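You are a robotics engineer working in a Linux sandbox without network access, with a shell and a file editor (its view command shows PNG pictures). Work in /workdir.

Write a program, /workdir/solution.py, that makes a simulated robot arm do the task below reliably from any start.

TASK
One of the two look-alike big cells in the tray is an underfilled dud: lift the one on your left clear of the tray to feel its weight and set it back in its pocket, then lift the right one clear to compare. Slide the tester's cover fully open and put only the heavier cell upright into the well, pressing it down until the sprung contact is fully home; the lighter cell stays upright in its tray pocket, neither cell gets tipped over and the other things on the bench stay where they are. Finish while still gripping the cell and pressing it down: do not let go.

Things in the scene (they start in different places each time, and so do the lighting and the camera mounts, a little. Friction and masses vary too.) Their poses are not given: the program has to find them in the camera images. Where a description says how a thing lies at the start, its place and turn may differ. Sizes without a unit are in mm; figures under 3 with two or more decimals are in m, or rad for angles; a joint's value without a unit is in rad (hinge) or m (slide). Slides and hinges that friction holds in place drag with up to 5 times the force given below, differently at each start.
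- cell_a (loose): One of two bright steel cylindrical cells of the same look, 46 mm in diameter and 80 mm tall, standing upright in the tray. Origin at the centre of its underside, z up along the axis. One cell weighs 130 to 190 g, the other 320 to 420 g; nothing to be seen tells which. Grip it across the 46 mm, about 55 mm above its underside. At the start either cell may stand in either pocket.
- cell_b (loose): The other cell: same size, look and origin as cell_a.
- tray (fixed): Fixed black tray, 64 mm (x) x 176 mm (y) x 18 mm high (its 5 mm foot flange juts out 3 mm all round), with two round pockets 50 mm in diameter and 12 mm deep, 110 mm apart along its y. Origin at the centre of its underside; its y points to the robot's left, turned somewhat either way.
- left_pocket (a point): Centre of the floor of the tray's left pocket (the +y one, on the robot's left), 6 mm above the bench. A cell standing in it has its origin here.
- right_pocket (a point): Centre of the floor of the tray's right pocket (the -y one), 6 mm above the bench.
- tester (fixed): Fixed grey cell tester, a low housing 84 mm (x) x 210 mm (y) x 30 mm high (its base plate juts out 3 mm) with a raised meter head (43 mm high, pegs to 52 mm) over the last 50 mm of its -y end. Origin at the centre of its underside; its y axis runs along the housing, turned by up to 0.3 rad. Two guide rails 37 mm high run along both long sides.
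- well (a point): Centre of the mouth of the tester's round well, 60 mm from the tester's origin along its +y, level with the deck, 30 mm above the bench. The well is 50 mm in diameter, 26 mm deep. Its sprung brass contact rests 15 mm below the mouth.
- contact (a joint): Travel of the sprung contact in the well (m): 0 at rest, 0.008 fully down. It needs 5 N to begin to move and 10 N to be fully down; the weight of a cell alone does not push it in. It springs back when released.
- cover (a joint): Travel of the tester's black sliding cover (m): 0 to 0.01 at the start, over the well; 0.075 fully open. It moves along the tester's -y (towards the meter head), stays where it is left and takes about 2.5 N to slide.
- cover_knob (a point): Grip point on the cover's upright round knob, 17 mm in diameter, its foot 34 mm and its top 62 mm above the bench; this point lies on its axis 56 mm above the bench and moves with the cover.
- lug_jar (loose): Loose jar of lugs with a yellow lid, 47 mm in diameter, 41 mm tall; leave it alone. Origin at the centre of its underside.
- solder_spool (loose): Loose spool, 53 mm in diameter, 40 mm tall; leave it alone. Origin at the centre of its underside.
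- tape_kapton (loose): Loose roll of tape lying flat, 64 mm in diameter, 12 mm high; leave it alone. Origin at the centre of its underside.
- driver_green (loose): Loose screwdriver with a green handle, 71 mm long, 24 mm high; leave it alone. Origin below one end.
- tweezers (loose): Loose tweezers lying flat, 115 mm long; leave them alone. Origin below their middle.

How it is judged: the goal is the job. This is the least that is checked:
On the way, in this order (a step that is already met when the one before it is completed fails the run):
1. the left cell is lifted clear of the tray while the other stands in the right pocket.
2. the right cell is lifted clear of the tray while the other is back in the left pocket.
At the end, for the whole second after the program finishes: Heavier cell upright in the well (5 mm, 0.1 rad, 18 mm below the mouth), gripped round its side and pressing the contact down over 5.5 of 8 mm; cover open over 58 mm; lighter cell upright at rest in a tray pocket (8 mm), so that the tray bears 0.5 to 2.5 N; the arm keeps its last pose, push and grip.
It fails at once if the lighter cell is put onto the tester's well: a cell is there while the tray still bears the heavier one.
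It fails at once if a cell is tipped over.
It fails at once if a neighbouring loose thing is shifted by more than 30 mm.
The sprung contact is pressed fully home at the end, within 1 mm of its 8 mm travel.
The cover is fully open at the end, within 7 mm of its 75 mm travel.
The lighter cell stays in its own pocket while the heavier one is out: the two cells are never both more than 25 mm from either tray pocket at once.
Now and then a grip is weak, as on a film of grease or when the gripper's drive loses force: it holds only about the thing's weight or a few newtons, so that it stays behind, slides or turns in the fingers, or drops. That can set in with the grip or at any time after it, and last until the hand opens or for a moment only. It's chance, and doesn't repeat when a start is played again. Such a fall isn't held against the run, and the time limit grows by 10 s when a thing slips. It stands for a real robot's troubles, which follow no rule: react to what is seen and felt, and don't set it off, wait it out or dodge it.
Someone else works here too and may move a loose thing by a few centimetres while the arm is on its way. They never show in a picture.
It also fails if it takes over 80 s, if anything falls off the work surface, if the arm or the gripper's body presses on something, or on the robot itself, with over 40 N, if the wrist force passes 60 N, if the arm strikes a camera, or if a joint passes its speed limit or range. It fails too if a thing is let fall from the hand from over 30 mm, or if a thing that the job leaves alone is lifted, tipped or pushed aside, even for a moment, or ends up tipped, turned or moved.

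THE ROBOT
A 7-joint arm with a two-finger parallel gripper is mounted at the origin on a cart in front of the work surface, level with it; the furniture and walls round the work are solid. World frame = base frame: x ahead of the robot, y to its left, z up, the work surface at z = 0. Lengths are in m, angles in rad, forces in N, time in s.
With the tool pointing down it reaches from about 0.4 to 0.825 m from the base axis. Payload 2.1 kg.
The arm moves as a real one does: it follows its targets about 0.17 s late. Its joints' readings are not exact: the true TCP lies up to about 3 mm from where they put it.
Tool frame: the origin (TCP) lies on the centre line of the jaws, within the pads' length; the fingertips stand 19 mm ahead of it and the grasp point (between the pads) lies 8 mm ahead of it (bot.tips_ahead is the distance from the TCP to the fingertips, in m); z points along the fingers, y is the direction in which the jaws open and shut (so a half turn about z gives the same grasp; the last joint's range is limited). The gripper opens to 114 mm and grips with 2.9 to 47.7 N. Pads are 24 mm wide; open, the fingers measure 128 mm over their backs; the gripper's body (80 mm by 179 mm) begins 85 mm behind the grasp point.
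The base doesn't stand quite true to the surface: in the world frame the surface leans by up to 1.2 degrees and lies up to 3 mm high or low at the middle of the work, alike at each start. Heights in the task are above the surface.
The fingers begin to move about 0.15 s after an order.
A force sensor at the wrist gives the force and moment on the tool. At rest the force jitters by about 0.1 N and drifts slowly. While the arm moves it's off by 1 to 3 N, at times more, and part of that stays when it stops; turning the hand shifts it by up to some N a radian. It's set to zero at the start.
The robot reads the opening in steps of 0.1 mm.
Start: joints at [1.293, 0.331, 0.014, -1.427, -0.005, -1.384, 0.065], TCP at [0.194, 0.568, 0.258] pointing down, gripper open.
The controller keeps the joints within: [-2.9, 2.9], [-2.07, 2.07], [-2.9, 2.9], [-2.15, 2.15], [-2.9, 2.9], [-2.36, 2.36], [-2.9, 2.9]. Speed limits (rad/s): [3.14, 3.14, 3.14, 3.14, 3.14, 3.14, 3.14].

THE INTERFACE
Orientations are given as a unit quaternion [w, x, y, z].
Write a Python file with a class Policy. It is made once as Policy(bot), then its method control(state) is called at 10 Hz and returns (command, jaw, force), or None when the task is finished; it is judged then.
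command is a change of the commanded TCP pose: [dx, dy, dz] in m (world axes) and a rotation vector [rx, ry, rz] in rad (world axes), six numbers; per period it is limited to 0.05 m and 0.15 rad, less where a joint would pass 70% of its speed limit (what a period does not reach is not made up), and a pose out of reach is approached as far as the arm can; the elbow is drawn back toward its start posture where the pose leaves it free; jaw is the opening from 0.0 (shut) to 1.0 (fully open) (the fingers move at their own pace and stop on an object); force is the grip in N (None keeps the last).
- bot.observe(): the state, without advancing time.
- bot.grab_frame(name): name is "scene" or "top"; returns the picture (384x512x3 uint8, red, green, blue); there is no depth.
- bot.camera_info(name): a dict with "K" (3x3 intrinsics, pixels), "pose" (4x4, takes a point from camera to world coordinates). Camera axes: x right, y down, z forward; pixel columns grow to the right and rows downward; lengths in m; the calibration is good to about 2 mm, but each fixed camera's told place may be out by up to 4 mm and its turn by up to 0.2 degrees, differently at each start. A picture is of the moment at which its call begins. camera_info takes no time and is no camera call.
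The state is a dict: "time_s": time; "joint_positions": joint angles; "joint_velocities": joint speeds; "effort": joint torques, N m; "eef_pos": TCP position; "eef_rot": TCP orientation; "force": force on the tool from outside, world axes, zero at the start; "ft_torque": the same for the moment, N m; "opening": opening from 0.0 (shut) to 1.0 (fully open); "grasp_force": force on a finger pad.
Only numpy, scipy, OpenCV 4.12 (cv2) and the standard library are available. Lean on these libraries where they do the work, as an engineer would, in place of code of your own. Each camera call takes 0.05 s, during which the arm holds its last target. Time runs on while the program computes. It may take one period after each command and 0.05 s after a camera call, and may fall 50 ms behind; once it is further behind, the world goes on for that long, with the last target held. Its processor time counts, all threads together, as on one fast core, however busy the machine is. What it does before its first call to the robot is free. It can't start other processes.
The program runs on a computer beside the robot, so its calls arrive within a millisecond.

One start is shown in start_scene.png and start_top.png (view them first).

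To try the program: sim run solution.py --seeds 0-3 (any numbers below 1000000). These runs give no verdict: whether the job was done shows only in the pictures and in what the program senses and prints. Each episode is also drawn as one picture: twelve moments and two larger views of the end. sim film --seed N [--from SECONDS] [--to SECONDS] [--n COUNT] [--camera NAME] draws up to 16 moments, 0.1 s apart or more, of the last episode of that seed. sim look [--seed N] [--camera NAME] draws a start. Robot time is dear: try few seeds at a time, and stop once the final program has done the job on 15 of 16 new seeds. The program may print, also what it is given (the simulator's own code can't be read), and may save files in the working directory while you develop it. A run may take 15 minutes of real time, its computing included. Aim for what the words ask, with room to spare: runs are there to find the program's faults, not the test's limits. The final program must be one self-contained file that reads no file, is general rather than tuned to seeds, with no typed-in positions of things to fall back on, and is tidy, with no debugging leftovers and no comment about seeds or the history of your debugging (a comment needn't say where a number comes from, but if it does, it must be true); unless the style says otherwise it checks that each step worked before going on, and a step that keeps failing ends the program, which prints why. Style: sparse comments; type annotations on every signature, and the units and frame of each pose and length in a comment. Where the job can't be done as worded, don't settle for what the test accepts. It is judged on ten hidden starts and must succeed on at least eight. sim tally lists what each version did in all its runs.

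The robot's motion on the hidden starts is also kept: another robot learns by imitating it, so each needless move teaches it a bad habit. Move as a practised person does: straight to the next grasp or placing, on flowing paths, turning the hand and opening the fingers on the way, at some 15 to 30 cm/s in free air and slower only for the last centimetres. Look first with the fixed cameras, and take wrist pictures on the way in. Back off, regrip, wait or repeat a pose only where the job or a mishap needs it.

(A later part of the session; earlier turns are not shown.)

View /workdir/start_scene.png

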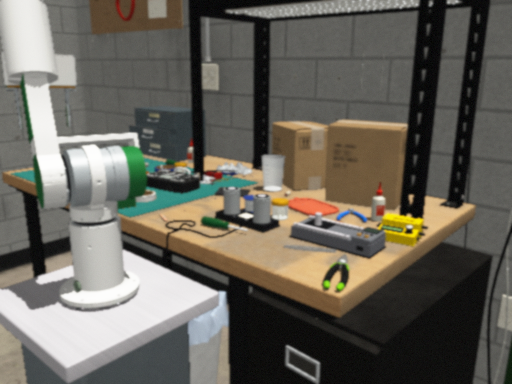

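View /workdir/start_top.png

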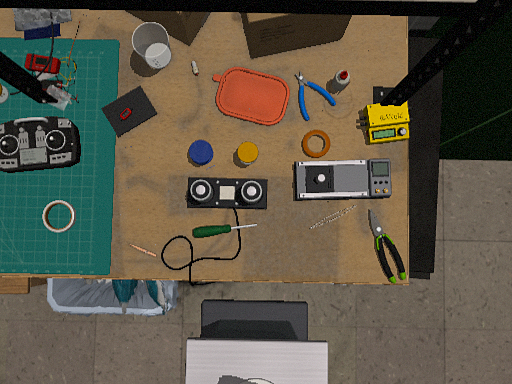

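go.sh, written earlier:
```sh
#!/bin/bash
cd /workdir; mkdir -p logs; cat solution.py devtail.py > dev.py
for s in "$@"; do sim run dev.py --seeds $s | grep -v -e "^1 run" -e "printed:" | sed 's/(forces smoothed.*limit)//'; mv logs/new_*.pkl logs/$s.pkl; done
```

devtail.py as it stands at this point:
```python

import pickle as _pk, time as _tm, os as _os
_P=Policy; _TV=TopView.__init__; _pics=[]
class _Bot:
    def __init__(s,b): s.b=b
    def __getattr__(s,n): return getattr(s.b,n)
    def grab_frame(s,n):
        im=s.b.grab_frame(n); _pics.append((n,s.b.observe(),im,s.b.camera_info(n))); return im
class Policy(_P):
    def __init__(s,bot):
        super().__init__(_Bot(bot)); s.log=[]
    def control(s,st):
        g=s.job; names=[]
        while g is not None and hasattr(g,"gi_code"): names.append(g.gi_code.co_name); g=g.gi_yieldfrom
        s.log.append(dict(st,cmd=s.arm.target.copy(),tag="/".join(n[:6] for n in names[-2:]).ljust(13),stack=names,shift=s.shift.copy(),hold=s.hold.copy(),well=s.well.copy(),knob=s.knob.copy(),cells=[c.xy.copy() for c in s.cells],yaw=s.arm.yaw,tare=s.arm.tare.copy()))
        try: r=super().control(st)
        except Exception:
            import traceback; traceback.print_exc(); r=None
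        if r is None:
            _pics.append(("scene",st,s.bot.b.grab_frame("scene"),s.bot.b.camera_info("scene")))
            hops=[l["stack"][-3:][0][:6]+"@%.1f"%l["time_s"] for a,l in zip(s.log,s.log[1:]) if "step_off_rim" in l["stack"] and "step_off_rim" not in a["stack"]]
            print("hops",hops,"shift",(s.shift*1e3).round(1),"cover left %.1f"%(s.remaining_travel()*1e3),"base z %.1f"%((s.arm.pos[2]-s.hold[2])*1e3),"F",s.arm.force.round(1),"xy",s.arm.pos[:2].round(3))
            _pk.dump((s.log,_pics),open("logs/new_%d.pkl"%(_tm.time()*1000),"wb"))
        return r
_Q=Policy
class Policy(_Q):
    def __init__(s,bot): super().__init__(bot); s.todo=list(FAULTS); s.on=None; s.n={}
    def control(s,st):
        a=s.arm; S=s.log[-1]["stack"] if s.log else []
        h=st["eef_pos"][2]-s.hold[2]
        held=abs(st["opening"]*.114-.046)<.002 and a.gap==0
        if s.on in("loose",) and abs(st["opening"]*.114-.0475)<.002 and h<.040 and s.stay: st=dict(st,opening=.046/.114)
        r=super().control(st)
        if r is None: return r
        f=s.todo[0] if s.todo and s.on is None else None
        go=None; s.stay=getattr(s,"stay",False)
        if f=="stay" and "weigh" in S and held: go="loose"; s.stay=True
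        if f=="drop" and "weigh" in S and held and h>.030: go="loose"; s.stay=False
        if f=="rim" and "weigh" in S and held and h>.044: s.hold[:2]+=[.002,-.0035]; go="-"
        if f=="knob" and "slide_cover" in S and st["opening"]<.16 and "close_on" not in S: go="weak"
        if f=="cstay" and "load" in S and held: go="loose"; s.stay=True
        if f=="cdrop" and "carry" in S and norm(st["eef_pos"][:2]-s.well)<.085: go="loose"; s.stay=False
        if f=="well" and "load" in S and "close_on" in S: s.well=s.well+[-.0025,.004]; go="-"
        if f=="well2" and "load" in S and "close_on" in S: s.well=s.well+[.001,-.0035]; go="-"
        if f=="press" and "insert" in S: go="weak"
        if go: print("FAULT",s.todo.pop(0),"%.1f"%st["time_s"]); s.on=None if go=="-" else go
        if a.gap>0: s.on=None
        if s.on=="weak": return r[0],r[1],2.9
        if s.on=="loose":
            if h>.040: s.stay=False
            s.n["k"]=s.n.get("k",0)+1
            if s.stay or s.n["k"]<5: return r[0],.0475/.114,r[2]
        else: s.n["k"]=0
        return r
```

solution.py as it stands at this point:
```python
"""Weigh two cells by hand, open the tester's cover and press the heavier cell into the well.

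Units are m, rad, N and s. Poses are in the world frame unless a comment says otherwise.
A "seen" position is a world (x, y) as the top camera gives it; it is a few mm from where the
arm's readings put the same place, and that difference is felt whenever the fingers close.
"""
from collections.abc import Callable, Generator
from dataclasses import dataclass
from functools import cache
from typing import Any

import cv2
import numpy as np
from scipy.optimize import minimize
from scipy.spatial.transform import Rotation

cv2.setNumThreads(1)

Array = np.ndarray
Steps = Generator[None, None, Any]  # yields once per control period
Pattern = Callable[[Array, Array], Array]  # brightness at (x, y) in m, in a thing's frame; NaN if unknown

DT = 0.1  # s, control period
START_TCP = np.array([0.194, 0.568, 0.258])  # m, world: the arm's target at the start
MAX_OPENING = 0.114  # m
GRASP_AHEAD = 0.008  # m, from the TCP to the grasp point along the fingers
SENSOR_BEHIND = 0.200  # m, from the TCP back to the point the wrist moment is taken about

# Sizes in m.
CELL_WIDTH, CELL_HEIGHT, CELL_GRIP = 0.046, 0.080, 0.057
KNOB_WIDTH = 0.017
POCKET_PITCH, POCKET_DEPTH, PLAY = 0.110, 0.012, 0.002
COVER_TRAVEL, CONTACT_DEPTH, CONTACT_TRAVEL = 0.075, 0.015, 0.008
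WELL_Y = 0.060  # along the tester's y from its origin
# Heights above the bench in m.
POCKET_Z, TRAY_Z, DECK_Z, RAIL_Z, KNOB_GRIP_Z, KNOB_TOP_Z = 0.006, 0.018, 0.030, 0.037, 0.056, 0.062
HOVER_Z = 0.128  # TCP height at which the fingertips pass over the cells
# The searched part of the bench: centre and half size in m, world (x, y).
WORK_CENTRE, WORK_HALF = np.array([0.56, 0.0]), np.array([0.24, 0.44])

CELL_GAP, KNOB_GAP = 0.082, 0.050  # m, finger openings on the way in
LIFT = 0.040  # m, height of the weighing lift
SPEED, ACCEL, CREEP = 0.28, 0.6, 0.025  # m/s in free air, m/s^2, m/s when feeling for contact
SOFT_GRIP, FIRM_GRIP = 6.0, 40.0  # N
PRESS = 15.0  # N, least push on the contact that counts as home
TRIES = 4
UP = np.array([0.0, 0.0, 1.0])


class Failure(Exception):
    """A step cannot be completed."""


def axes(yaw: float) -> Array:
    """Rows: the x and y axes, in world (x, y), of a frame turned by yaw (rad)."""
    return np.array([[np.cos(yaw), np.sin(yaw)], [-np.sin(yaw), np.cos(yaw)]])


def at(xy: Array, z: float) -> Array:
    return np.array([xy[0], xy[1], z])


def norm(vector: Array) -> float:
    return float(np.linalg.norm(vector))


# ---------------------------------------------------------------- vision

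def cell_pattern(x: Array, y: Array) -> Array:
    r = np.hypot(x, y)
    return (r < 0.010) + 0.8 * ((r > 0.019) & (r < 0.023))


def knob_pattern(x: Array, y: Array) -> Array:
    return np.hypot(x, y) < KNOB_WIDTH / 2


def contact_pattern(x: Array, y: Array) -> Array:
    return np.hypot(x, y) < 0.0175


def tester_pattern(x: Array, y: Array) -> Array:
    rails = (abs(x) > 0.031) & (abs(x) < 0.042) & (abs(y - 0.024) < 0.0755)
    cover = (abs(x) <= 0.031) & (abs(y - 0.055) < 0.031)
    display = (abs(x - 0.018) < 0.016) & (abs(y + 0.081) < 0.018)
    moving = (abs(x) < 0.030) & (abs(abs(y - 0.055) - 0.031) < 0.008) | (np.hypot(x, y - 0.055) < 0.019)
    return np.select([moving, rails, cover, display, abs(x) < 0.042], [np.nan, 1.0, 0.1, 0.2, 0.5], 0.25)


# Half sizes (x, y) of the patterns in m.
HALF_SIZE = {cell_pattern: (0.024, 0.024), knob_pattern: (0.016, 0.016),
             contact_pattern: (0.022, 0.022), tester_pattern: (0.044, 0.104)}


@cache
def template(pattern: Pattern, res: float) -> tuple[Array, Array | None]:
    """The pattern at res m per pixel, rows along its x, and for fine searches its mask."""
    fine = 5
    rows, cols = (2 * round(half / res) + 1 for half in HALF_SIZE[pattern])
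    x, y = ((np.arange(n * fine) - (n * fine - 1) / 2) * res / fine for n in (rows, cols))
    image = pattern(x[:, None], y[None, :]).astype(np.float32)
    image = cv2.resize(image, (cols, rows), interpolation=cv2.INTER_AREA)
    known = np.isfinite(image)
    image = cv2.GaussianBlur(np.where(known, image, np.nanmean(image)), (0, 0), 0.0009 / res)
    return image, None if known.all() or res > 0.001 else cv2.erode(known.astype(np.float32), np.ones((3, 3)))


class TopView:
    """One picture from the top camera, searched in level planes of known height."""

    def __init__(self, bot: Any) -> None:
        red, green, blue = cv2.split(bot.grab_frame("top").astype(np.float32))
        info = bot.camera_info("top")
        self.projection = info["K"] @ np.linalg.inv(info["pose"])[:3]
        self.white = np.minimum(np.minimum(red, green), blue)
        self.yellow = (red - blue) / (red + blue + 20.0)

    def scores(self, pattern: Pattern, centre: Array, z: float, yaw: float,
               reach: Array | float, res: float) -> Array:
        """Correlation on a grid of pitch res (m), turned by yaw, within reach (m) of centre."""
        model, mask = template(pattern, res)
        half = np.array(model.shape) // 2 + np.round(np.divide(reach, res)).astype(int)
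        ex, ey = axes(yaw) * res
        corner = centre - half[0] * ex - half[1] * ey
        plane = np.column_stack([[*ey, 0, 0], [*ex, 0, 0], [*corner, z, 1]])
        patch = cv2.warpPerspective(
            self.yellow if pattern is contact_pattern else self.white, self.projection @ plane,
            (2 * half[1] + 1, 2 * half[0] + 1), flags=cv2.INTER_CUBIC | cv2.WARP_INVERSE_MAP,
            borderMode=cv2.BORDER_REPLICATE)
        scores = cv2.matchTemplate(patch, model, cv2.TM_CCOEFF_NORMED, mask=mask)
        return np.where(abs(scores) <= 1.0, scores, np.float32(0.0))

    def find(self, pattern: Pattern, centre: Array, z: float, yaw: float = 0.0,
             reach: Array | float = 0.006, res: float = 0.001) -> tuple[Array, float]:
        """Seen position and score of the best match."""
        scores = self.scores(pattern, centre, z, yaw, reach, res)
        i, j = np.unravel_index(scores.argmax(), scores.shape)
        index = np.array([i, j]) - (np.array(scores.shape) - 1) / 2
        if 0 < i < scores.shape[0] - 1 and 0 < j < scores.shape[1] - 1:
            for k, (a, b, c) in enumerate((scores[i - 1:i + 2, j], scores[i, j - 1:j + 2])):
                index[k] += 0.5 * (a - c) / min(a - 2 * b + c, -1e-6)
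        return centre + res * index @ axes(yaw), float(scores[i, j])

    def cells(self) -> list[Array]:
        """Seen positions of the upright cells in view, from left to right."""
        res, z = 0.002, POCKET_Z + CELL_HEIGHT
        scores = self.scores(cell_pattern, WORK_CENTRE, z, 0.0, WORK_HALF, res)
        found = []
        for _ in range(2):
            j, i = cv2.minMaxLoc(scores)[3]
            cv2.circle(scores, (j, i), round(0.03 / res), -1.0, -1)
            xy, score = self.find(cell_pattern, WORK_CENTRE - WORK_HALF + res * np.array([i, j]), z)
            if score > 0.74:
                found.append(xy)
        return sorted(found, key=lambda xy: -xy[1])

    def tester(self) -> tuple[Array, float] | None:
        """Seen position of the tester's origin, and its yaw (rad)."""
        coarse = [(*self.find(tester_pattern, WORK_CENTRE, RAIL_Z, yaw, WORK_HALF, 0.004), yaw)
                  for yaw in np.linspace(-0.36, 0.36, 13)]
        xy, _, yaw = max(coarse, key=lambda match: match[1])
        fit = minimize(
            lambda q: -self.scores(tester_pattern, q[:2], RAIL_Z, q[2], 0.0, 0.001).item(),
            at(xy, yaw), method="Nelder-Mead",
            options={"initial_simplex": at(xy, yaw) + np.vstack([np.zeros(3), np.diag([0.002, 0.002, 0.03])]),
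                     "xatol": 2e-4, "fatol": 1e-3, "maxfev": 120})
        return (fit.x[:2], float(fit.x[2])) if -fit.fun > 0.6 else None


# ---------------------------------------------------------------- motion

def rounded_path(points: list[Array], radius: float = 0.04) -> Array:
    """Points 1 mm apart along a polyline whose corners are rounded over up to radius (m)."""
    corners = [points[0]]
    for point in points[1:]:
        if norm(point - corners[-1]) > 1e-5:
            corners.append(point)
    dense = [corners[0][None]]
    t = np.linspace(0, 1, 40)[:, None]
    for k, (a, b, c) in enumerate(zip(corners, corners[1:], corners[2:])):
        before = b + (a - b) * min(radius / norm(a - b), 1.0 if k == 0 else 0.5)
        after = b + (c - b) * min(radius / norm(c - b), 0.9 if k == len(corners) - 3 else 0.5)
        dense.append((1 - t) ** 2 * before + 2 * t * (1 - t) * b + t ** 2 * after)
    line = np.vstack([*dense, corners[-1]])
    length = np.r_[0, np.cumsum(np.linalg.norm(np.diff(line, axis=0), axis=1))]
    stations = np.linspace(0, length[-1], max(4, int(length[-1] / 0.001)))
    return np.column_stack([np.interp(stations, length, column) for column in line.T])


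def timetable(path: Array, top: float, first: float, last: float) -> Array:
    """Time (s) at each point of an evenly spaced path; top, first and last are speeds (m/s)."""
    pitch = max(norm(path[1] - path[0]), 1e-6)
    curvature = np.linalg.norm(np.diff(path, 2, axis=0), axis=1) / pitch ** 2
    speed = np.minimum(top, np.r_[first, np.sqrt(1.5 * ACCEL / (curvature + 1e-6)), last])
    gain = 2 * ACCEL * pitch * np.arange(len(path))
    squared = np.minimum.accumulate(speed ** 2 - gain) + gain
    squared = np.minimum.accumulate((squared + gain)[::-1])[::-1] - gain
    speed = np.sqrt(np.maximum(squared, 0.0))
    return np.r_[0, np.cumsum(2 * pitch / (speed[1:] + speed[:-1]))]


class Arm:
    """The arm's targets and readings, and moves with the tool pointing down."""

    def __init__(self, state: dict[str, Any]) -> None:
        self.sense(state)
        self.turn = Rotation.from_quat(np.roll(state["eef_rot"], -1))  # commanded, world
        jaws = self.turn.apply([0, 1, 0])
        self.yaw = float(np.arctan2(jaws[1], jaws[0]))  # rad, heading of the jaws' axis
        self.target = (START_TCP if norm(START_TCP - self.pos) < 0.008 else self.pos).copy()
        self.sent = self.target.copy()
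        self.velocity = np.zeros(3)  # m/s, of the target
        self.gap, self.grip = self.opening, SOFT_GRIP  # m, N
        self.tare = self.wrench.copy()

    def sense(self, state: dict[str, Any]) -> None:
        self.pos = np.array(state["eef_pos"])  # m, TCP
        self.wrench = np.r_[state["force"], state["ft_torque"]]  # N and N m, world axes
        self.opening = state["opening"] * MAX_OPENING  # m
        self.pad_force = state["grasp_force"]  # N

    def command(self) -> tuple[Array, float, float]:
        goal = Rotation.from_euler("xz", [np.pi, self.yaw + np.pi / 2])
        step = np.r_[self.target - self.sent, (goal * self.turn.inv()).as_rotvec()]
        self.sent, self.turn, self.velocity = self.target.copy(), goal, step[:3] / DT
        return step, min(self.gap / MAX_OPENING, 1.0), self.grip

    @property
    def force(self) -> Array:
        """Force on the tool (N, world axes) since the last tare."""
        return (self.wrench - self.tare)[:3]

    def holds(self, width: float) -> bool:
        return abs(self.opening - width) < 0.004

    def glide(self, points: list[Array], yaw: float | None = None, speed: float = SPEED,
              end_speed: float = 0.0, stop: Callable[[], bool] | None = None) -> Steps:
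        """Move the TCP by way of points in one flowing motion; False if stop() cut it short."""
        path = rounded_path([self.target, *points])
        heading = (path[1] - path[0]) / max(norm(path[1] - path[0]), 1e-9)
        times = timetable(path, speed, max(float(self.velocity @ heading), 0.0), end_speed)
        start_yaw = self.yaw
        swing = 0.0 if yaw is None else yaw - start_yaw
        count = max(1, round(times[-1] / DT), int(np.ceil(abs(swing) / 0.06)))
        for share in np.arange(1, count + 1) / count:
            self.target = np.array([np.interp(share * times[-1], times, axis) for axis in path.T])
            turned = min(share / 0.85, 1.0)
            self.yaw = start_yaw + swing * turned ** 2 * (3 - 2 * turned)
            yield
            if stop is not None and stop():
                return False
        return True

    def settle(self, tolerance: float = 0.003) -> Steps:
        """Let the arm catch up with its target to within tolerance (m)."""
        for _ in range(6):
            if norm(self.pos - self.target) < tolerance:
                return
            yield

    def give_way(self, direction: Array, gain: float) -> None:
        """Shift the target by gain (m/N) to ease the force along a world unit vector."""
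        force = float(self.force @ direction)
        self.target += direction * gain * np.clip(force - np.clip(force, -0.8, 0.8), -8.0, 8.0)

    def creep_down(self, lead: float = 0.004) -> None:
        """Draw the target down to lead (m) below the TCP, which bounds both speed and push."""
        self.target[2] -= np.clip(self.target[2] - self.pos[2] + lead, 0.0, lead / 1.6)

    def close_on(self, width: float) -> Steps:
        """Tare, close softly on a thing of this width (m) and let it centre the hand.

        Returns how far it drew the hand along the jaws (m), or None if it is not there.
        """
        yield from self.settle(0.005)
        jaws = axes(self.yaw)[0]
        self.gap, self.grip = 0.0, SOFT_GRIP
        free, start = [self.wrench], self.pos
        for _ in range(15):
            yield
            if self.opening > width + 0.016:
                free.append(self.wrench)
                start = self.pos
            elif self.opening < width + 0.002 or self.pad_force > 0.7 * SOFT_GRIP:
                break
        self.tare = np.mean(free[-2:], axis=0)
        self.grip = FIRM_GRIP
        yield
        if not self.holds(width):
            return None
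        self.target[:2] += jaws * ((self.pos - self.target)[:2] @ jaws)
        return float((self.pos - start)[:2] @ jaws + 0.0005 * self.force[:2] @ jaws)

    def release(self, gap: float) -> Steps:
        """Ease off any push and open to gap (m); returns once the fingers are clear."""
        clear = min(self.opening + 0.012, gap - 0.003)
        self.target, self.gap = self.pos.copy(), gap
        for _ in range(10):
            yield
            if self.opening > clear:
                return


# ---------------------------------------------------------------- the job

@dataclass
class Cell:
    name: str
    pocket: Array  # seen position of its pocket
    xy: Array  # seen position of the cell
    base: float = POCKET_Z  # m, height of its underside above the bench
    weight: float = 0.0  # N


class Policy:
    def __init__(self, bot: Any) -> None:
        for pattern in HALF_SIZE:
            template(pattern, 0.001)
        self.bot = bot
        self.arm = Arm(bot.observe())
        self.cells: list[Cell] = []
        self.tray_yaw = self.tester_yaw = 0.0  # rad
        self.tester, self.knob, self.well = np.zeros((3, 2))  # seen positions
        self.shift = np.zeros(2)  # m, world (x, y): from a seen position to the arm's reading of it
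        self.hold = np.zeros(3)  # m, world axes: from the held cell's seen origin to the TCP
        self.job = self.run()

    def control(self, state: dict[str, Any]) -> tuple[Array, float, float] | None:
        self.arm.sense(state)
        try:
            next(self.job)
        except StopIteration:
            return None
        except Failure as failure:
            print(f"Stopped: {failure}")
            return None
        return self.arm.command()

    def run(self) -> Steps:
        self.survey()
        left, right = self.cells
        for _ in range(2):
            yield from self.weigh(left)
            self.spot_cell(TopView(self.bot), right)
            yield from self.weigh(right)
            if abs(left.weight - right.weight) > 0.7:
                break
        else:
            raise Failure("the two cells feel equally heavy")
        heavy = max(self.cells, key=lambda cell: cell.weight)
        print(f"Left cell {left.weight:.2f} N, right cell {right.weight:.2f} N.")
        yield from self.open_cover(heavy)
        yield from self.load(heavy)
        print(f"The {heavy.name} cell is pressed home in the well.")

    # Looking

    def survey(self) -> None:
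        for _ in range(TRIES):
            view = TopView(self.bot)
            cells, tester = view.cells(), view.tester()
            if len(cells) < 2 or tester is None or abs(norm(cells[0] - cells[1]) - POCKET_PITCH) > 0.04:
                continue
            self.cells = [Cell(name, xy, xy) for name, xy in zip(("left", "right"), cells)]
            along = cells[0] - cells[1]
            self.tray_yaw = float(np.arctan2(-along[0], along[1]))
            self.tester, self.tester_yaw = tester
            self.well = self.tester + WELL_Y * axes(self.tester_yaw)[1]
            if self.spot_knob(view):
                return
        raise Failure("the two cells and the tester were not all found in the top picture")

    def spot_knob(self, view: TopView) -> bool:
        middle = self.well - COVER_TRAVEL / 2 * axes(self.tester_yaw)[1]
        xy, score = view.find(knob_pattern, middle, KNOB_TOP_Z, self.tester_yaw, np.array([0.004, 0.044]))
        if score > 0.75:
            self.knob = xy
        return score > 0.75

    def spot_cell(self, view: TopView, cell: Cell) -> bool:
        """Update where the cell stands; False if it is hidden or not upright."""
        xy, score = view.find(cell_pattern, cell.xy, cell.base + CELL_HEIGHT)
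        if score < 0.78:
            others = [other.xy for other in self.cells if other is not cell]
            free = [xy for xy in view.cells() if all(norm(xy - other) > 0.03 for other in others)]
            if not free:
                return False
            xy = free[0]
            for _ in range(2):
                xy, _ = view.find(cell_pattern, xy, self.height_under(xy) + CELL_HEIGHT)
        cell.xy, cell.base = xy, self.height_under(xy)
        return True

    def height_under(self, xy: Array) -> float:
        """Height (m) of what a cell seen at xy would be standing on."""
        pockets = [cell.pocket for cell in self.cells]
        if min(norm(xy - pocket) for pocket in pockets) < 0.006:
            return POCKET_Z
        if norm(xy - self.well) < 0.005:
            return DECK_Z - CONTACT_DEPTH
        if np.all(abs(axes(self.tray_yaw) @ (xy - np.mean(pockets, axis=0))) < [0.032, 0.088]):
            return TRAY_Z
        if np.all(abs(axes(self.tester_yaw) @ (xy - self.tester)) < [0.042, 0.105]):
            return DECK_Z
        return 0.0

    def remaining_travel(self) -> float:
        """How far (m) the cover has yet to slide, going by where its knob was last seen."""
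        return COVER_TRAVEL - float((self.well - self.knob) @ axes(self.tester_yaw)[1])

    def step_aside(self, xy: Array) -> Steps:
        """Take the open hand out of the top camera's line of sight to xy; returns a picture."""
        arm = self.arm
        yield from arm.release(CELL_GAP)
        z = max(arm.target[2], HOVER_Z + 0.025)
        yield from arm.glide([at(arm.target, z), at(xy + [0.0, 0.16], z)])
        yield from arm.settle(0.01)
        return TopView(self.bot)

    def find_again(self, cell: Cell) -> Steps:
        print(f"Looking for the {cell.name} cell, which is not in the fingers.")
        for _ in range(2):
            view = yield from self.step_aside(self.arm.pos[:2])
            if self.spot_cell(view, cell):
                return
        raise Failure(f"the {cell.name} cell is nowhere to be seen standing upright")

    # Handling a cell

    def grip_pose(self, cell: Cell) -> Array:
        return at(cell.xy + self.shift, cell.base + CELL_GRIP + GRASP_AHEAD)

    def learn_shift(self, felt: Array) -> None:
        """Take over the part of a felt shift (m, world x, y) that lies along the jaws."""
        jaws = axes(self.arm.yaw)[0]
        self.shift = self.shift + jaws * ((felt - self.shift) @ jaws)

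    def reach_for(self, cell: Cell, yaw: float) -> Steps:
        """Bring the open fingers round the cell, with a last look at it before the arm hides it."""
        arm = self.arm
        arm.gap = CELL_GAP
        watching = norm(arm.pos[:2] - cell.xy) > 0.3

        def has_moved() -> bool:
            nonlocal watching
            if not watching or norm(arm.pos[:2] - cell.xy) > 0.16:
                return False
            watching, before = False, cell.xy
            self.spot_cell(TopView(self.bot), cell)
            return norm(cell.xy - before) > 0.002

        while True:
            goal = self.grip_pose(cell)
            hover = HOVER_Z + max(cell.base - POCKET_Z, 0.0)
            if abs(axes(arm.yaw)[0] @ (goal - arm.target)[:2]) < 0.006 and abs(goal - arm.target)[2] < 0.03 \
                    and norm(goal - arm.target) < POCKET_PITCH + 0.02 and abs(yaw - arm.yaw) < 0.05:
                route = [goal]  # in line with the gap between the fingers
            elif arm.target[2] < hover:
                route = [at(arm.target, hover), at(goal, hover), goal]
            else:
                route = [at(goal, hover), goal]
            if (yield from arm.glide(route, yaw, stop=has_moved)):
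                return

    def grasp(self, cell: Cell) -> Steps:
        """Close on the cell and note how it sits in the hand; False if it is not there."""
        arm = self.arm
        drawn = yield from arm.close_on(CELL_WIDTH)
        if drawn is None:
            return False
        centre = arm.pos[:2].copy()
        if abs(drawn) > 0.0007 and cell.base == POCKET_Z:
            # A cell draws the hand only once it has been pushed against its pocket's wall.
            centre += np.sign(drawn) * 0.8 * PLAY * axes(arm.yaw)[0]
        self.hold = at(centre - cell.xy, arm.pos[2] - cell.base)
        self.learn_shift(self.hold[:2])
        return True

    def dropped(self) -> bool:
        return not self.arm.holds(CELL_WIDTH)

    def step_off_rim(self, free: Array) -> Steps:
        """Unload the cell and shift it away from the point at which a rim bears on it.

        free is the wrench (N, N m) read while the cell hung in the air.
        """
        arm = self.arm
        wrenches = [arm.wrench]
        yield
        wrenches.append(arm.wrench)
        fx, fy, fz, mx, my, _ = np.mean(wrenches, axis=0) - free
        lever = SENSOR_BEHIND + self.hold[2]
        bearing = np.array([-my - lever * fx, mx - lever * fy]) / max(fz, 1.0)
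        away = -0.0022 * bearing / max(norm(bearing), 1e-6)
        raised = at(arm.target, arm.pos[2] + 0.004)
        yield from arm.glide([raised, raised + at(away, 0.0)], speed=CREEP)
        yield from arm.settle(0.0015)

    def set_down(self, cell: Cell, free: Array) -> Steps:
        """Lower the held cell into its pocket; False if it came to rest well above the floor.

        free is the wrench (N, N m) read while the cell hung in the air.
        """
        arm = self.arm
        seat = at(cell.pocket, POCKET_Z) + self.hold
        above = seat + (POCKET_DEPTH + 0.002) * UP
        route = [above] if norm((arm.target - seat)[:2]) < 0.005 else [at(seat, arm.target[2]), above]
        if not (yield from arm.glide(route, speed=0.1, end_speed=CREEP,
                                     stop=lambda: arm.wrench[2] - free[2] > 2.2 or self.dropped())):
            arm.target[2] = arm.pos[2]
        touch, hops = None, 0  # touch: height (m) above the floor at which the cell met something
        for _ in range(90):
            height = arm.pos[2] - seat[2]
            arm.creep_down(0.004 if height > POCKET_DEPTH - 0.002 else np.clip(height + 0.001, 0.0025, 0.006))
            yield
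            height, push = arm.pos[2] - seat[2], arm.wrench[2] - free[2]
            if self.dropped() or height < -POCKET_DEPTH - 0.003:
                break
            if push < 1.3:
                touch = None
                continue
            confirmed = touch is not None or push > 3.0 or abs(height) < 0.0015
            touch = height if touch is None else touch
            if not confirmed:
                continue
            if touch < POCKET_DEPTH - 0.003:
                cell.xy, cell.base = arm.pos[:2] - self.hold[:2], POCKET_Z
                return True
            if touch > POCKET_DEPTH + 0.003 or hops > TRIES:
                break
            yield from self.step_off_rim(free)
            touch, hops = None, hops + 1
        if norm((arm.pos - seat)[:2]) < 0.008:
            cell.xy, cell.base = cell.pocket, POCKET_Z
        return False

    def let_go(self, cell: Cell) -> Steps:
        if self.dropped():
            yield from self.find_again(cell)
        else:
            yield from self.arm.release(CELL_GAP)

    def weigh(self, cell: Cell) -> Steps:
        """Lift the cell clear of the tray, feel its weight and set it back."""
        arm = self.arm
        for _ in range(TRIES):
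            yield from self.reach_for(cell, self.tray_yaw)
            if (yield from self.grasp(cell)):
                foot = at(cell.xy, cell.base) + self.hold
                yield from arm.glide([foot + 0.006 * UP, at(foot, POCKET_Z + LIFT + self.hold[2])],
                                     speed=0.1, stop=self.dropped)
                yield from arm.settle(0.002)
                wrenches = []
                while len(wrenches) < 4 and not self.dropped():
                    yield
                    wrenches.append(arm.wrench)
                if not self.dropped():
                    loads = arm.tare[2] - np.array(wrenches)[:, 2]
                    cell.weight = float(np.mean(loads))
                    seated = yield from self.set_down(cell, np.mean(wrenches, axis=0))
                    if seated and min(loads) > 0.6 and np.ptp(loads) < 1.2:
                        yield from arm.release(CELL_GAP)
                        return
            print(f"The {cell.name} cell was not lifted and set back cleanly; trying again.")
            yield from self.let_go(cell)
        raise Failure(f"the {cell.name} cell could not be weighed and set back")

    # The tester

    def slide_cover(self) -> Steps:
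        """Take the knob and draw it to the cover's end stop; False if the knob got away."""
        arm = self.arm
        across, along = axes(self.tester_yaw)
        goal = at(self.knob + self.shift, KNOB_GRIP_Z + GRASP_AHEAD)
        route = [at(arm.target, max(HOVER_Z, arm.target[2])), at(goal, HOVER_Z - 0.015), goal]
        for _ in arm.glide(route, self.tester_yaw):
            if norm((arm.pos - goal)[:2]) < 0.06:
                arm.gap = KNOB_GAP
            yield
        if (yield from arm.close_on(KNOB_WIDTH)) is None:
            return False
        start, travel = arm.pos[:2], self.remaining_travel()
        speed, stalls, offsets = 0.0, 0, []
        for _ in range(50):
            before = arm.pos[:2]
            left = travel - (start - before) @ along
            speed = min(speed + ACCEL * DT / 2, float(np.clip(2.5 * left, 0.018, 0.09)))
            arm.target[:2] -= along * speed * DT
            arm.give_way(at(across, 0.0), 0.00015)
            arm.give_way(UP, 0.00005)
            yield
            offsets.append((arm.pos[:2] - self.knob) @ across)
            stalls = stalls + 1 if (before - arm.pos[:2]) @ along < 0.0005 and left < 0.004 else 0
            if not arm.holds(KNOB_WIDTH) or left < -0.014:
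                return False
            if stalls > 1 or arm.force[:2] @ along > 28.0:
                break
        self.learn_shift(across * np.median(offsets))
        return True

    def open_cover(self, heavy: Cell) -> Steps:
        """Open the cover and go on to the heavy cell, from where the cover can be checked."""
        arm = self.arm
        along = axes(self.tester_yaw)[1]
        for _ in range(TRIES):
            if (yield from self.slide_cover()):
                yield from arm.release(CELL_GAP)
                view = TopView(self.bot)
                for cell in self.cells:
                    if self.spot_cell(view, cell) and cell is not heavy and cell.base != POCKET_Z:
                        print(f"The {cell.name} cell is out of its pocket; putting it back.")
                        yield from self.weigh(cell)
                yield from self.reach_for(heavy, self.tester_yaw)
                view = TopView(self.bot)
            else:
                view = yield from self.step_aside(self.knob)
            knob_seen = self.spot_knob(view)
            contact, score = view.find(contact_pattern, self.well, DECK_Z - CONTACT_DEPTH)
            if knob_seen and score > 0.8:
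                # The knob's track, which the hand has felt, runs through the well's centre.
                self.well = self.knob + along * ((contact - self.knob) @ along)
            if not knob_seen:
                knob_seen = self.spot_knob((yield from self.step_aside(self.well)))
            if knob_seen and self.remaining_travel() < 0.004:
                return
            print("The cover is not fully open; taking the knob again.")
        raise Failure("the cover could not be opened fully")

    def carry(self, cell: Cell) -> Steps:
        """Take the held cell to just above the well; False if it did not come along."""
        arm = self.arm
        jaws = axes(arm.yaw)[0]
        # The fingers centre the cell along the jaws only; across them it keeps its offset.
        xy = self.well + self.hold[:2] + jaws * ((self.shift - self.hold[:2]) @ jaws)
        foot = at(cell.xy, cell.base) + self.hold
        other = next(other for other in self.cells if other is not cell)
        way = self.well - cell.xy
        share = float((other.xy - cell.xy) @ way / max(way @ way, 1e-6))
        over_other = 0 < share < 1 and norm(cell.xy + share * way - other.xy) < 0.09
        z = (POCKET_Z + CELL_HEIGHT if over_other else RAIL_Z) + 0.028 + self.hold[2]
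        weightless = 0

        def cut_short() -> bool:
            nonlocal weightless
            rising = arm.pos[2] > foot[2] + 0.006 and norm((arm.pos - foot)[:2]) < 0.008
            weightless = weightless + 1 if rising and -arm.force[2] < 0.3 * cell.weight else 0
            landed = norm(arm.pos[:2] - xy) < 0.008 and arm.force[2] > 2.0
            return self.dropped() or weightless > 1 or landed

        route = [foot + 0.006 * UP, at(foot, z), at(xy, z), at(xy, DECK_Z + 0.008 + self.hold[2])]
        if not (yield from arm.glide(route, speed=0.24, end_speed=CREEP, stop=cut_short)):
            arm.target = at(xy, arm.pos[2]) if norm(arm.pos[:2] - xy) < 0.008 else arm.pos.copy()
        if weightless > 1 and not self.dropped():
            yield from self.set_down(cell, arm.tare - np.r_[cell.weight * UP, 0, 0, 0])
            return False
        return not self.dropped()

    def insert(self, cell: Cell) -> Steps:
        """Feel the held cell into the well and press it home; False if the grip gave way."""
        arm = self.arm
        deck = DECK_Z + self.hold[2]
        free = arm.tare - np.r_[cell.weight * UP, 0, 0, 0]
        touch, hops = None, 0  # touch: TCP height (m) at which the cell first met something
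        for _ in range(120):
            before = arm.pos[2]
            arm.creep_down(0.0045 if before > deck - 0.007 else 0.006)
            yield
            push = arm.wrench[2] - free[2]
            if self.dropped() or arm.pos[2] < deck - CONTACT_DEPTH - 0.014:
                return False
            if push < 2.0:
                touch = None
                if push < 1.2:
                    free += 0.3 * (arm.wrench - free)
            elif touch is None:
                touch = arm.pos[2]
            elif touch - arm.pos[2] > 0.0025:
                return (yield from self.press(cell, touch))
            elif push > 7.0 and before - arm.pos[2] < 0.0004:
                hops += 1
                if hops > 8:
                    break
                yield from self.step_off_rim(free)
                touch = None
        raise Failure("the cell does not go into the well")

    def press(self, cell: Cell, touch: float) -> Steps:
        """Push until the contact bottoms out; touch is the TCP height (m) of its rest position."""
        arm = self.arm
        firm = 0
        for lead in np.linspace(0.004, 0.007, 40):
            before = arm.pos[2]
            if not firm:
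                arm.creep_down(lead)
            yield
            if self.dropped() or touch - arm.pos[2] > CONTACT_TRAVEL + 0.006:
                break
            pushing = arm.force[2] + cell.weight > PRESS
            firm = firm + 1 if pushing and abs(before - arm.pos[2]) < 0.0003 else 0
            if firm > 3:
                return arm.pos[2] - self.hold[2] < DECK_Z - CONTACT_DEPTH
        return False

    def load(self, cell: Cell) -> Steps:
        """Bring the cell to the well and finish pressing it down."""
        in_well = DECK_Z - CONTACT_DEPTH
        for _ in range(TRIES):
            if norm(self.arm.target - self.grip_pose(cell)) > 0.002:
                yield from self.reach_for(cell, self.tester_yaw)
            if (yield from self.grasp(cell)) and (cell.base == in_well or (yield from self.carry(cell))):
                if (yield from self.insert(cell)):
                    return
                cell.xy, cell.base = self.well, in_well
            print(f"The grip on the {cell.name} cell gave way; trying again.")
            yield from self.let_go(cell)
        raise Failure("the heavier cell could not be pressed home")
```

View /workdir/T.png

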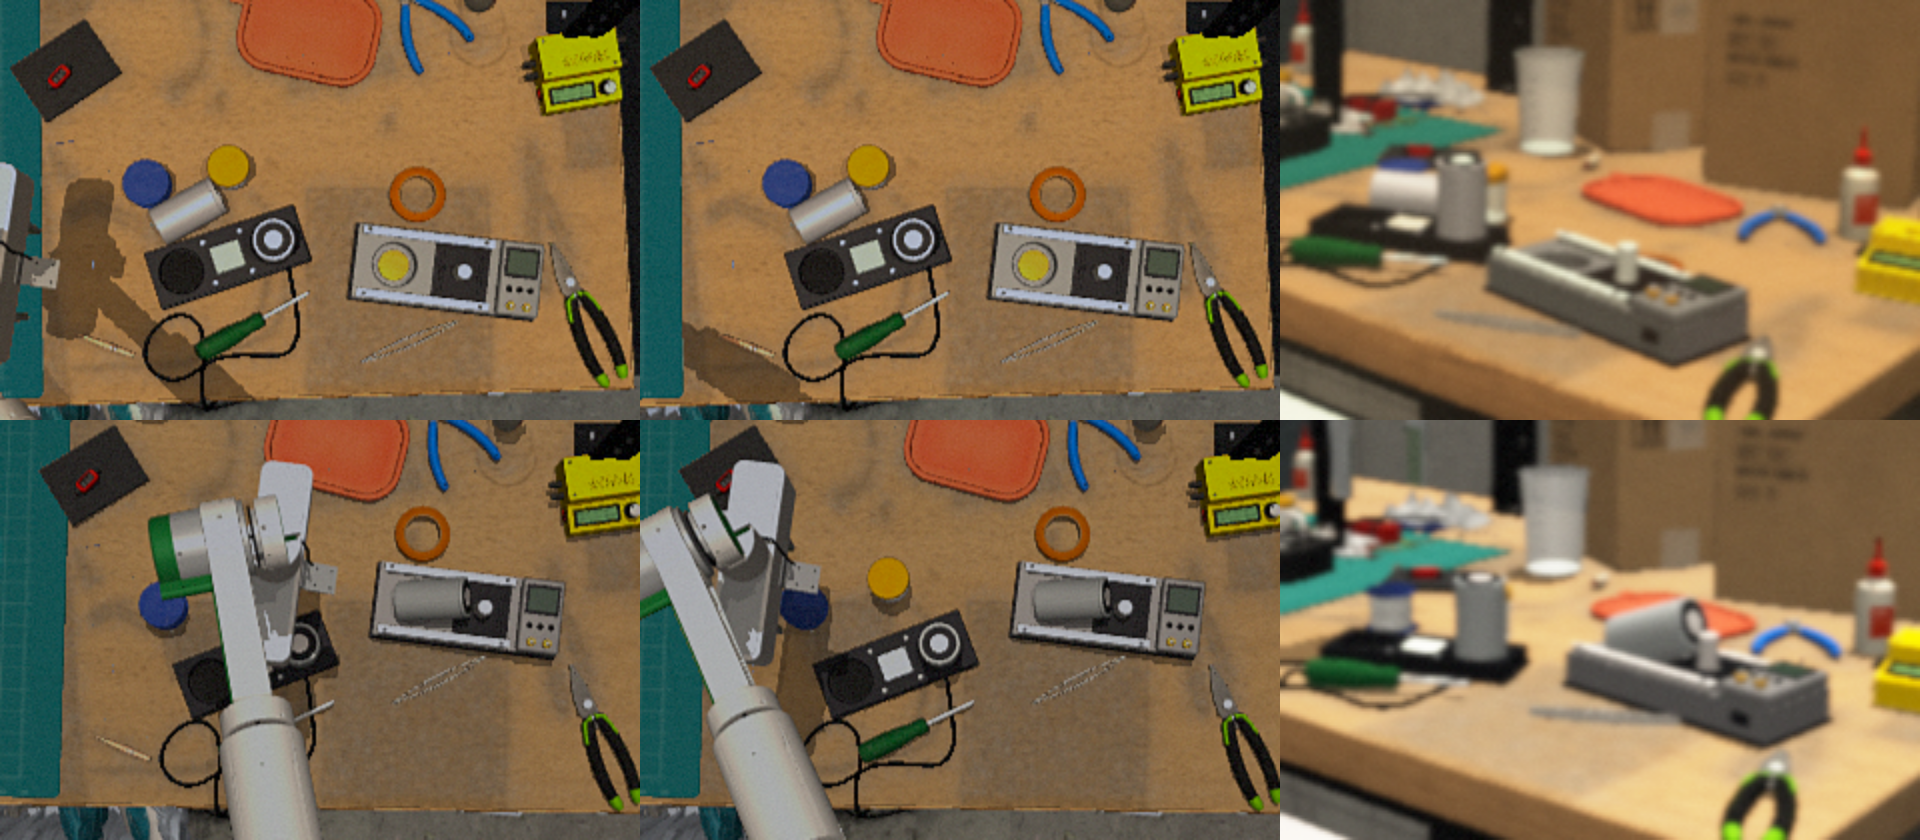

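```bash
cd /workdir; cat > e3.py <<'E'
exec(open("ed.py").read())
rep('''def timetable(path: Array, top: float, first: float, last: float) -> Array:
    """Time (s) at each point of an evenly spaced path; top, first and last are speeds (m/s)."""''','''def timetable(path: Array, top: Array, first: float, last: float) -> Array:
    """Time (s) at each point of an even path, given its speed limits and end speeds (m/s)."""''')
rep("""              end_speed: float = 0.0, stop: Callable[[], bool] | None = None) -> Steps:
        \"\"\"Move the TCP by way of points in one flowing motion; False if stop() cut it short.\"\"\"""","""              end_speed: float = 0.0, gentle: float = 0.0,
              stop: Callable[[], bool] | None = None) -> Steps:
        \"\"\"Move the TCP by way of points in one flowing motion; False if stop() cut it short.

        The first gentle metres are taken slowly.
        \"\"\"""")
rep("""        times = timetable(path, speed, max(""","""        limits = np.where(np.linalg.norm(path - path[0], axis=1) < gentle, min(speed, DRAW), speed)
        times = timetable(path, limits, max(""")
rep("SPEED, ACCEL, CREEP = 0.28, 0.6, 0.025  # m/s in free air, m/s^2, m/s when feeling for contact",
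"SPEED, DRAW, CREEP = 0.28, 0.06, 0.025  # m/s: in free air, out of a pocket, feeling for contact\nACCEL = 0.6  # m/s^2")
rep("""    def __init__(self, state: dict[str, Any]) -> None:
        self.sense(state)
""","""    def __init__(self, state: dict[str, Any]) -> None:
        self.slipped = False  # whether the grip has been weak since the fingers last closed
        self.sense(state)
""")
rep("""        self.pad_force = state["grasp_force"]  # N
""","""        self.pad_force = state["grasp_force"]  # N
        self.weak = self.pad_force < 0.85 * FIRM_GRIP
        self.slipped |= self.weak
""")
rep("""        self.grip = FIRM_GRIP
        yield
        if not self.holds(width):
            return None
""","""        self.grip = FIRM_GRIP
        for _ in range(3):
            yield
            if self.holds(width) and not self.weak:
                break
        else:
            return None
        self.slipped = False
""")
rep("or None if it is not there.","or None if there is no firm grip.")
rep("False if it is not there.","False if the grip is no good.")
rep("""            if abs(axes(arm.yaw)[0] @ (goal - arm.target)[:2]) < 0.006 and abs(goal - arm.target)[2] < 0.03 \\
                    and norm(goal - arm.target) < POCKET_PITCH + 0.02 and abs(yaw - arm.yaw) < 0.05:
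                route = [goal]  # in line with the gap between the fingers
""","""            aside, ahead = abs(axes(arm.yaw) @ (goal - arm.target)[:2])
            level = abs(goal[2] - arm.target[2]) < 0.015 and abs(yaw - arm.yaw) < 0.05
            if aside < 0.008 and ahead < (POCKET_PITCH + 0.02 if level else 0.01):
                route = [goal]  # the cell is in line with the gap between the fingers
""")
rep("""        route = [above] if norm((arm.target - seat)[:2]) < 0.005 else [at(seat, arm.target[2]), above]
        if not (yield from arm.glide(route, speed=0.1, end_speed=CREEP,
                                     stop=lambda: arm.wrench[2] - free[2] > 2.2 or self.dropped())):
            arm.target[2] = arm.pos[2]
""","""        if norm((arm.target - seat)[:2]) > 0.008:
            yield from arm.glide([at(seat, max(arm.target[2], above[2]))], speed=0.1)
        if arm.slipped or not (yield from arm.glide([above], speed=0.1, end_speed=CREEP,
                                                    stop=lambda: arm.wrench[2] - free[2] > 2.2 or arm.slipped)):
            arm.target = at(seat, arm.pos[2])
""")
rep("""            if self.dropped() or height < -POCKET_DEPTH - 0.003:
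                break
""","""            if self.dropped() or height < (0.0 if arm.slipped else -POCKET_DEPTH - 0.003):
                break
""")
rep("""            if touch > POCKET_DEPTH + 0.003 or hops > TRIES:""","""            if touch > POCKET_DEPTH + 0.003 or hops > TRIES or arm.weak:""")
rep("""    def let_go(self, cell: Cell) -> Steps:
""","""    def let_go(self, cell: Cell) -> Steps:
        \"\"\"Open the hand after a mishap, and look for the cell if it has left the fingers.\"\"\"
""")
repfn("weigh",'''
    def weigh(self, cell: Cell) -> Steps:
        """Lift the cell clear of the tray, feel its weight and set it back."""
        arm = self.arm
        for _ in range(TRIES):
            yield from self.reach_for(cell, self.tray_yaw)
            if (yield from self.grasp(cell)):
                foot = at(cell.xy, cell.base) + self.hold
                route = [foot + 0.006 * UP, at(foot, POCKET_Z + LIFT + self.hold[2])]
                wrenches = []
                if (yield from arm.glide(route, speed=0.1, gentle=POCKET_DEPTH, stop=lambda: arm.slipped)):
                    yield from arm.settle(0.002)
                    while len(wrenches) < 4 and not arm.slipped:
                        yield
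                        wrenches.append(arm.wrench)
                loads = [arm.tare[2] - wrench[2] for wrench in wrenches]
                felt = not arm.slipped and min(loads) > 0.6 and np.ptp(loads) < 1.2
                if felt:
                    cell.weight = float(np.mean(loads))
                free = np.mean(wrenches, axis=0) if felt else self.hanging(cell)
                if (yield from self.set_down(cell, free)) and felt:
                    yield from arm.release(CELL_GAP)
                    return
            print(f"The {cell.name} cell was not lifted and set back cleanly; trying again.")
            yield from self.let_go(cell)
        raise Failure(f"the {cell.name} cell could not be weighed and set back")
''')
rep("""    def step_off_rim(""",'''    def hanging(self, cell: Cell) -> Array:
        """The wrench (N, N m) to expect while the cell hangs free in the hand."""
        return self.arm.tare - np.r_[cell.weight * UP, 0.0, 0.0, 0.0]

    def step_off_rim(''')
rep("    weight: float = 0.0  # N","    weight: float = 1.3  # N; the least a cell can weigh, until it has been felt")
rep("        free = arm.tare - np.r_[cell.weight * UP, 0, 0, 0]\n","        free = self.hanging(cell)\n")
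a=s.index("        weightless = 0\n"); b=s.index("    def insert(")
s=s[:a]+'''        weightless = 0

        def over(point: Array) -> bool:
            return norm((arm.pos - at(point, 0.0))[:2]) < 0.008

        def cut_short() -> bool:
            nonlocal weightless
            rising = over(foot) and arm.pos[2] > foot[2] + 0.004
            weightless = weightless + 1 if rising and -arm.force[2] < 0.3 * cell.weight else 0
            landed = over(xy) and arm.force[2] > 2.0
            return self.dropped() or weightless > 1 or landed or arm.slipped and (over(foot) or over(xy))

        route = [foot + 0.006 * UP, at(foot, z), at(xy, z), at(xy, DECK_Z + 0.008 + self.hold[2])]
        if (yield from arm.glide(route, speed=0.24, end_speed=CREEP, gentle=POCKET_DEPTH, stop=cut_short)):
            return True
        if self.dropped():
            return False
        if over(xy):
            arm.target = at(xy, arm.pos[2])
            return True
        arm.target = at(foot, arm.pos[2])
        yield from self.set_down(cell, self.hanging(cell))
        return False

'''+s[b:]
rep("""            elif touch is None:
                touch = arm.pos[2]
""","""            elif arm.weak and touch is not None:
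                return False
            elif touch is None:
                touch = arm.pos[2]
""")
rep("if self.dropped() or touch - arm.pos[2] > CONTACT_TRAVEL","if arm.weak or touch - arm.pos[2] > CONTACT_TRAVEL")
open("solution.py","w").write(s)
E
python3 e3.py
sed -i 's/h=st\["eef_pos"\]\[2\]-s.hold\[2\]/h=st["eef_pos"][2]-.065/; s/if f=="stay" and "weigh" in S and held/if f=="stay" and "weigh" in S and held and "close_on" not in S/; s/if f=="cstay" and "load" in S and held/if f=="cstay" and "carry" in S and held/; s/if f=="press" and "insert" in S:/if f=="press" and "press" in S:/' devtail.py
F="rim stay well press" ./go.sh 7;  F="drop cstay well2" ./go.sh 8
```

```text
seed 7: ran (29.82 s, 0.23 s of it while the program computed)
  peaks : {'wrist_N': 20.7, 'joint_speed': 0.29}
    FAULT rim 4.4
    FAULT stay 4.5
    The left cell was not lifted and set back cleanly; trying again.
    Left cell 1.43 N, right cell 4.09 N.
    FAULT well 20.4
    FAULT press 23.9
    The grip on the right cell gave way; trying again.
    The grip on the right cell gave way; trying again.
    Looking for the right cell, which is not in the fingers.
    Stopped: the right cell is nowhere to be seen standing upright
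    hops [] shift [-2.6 -1. ] cover left -4.4 base z 87.9 F [-0.7  0.7 -0.2] xy [0.421 0.298]
seed 7 drawn, picture: /workdir/pics/film_26_7.png
seed 8: ran (11.76 s, 0.21 s of it while the program computed)
  peaks : {'wrist_N': 20.02, 'joint_speed': 0.34}
    FAULT drop 4.0
    The left cell was not lifted and set back cleanly; trying again.
    The left cell was not lifted and set back cleanly; trying again.
    Looking for the left cell, which is not in the fingers.
    Stopped: the left cell is nowhere to be seen standing upright
    hops [] shift [0.3 0.1] cover left 70.0 base z 87.9 F [12.1  3.1 -8.3] xy [0.413 0.476]
seed 8 drawn, picture: /workdir/pics/film_27_8.png
```

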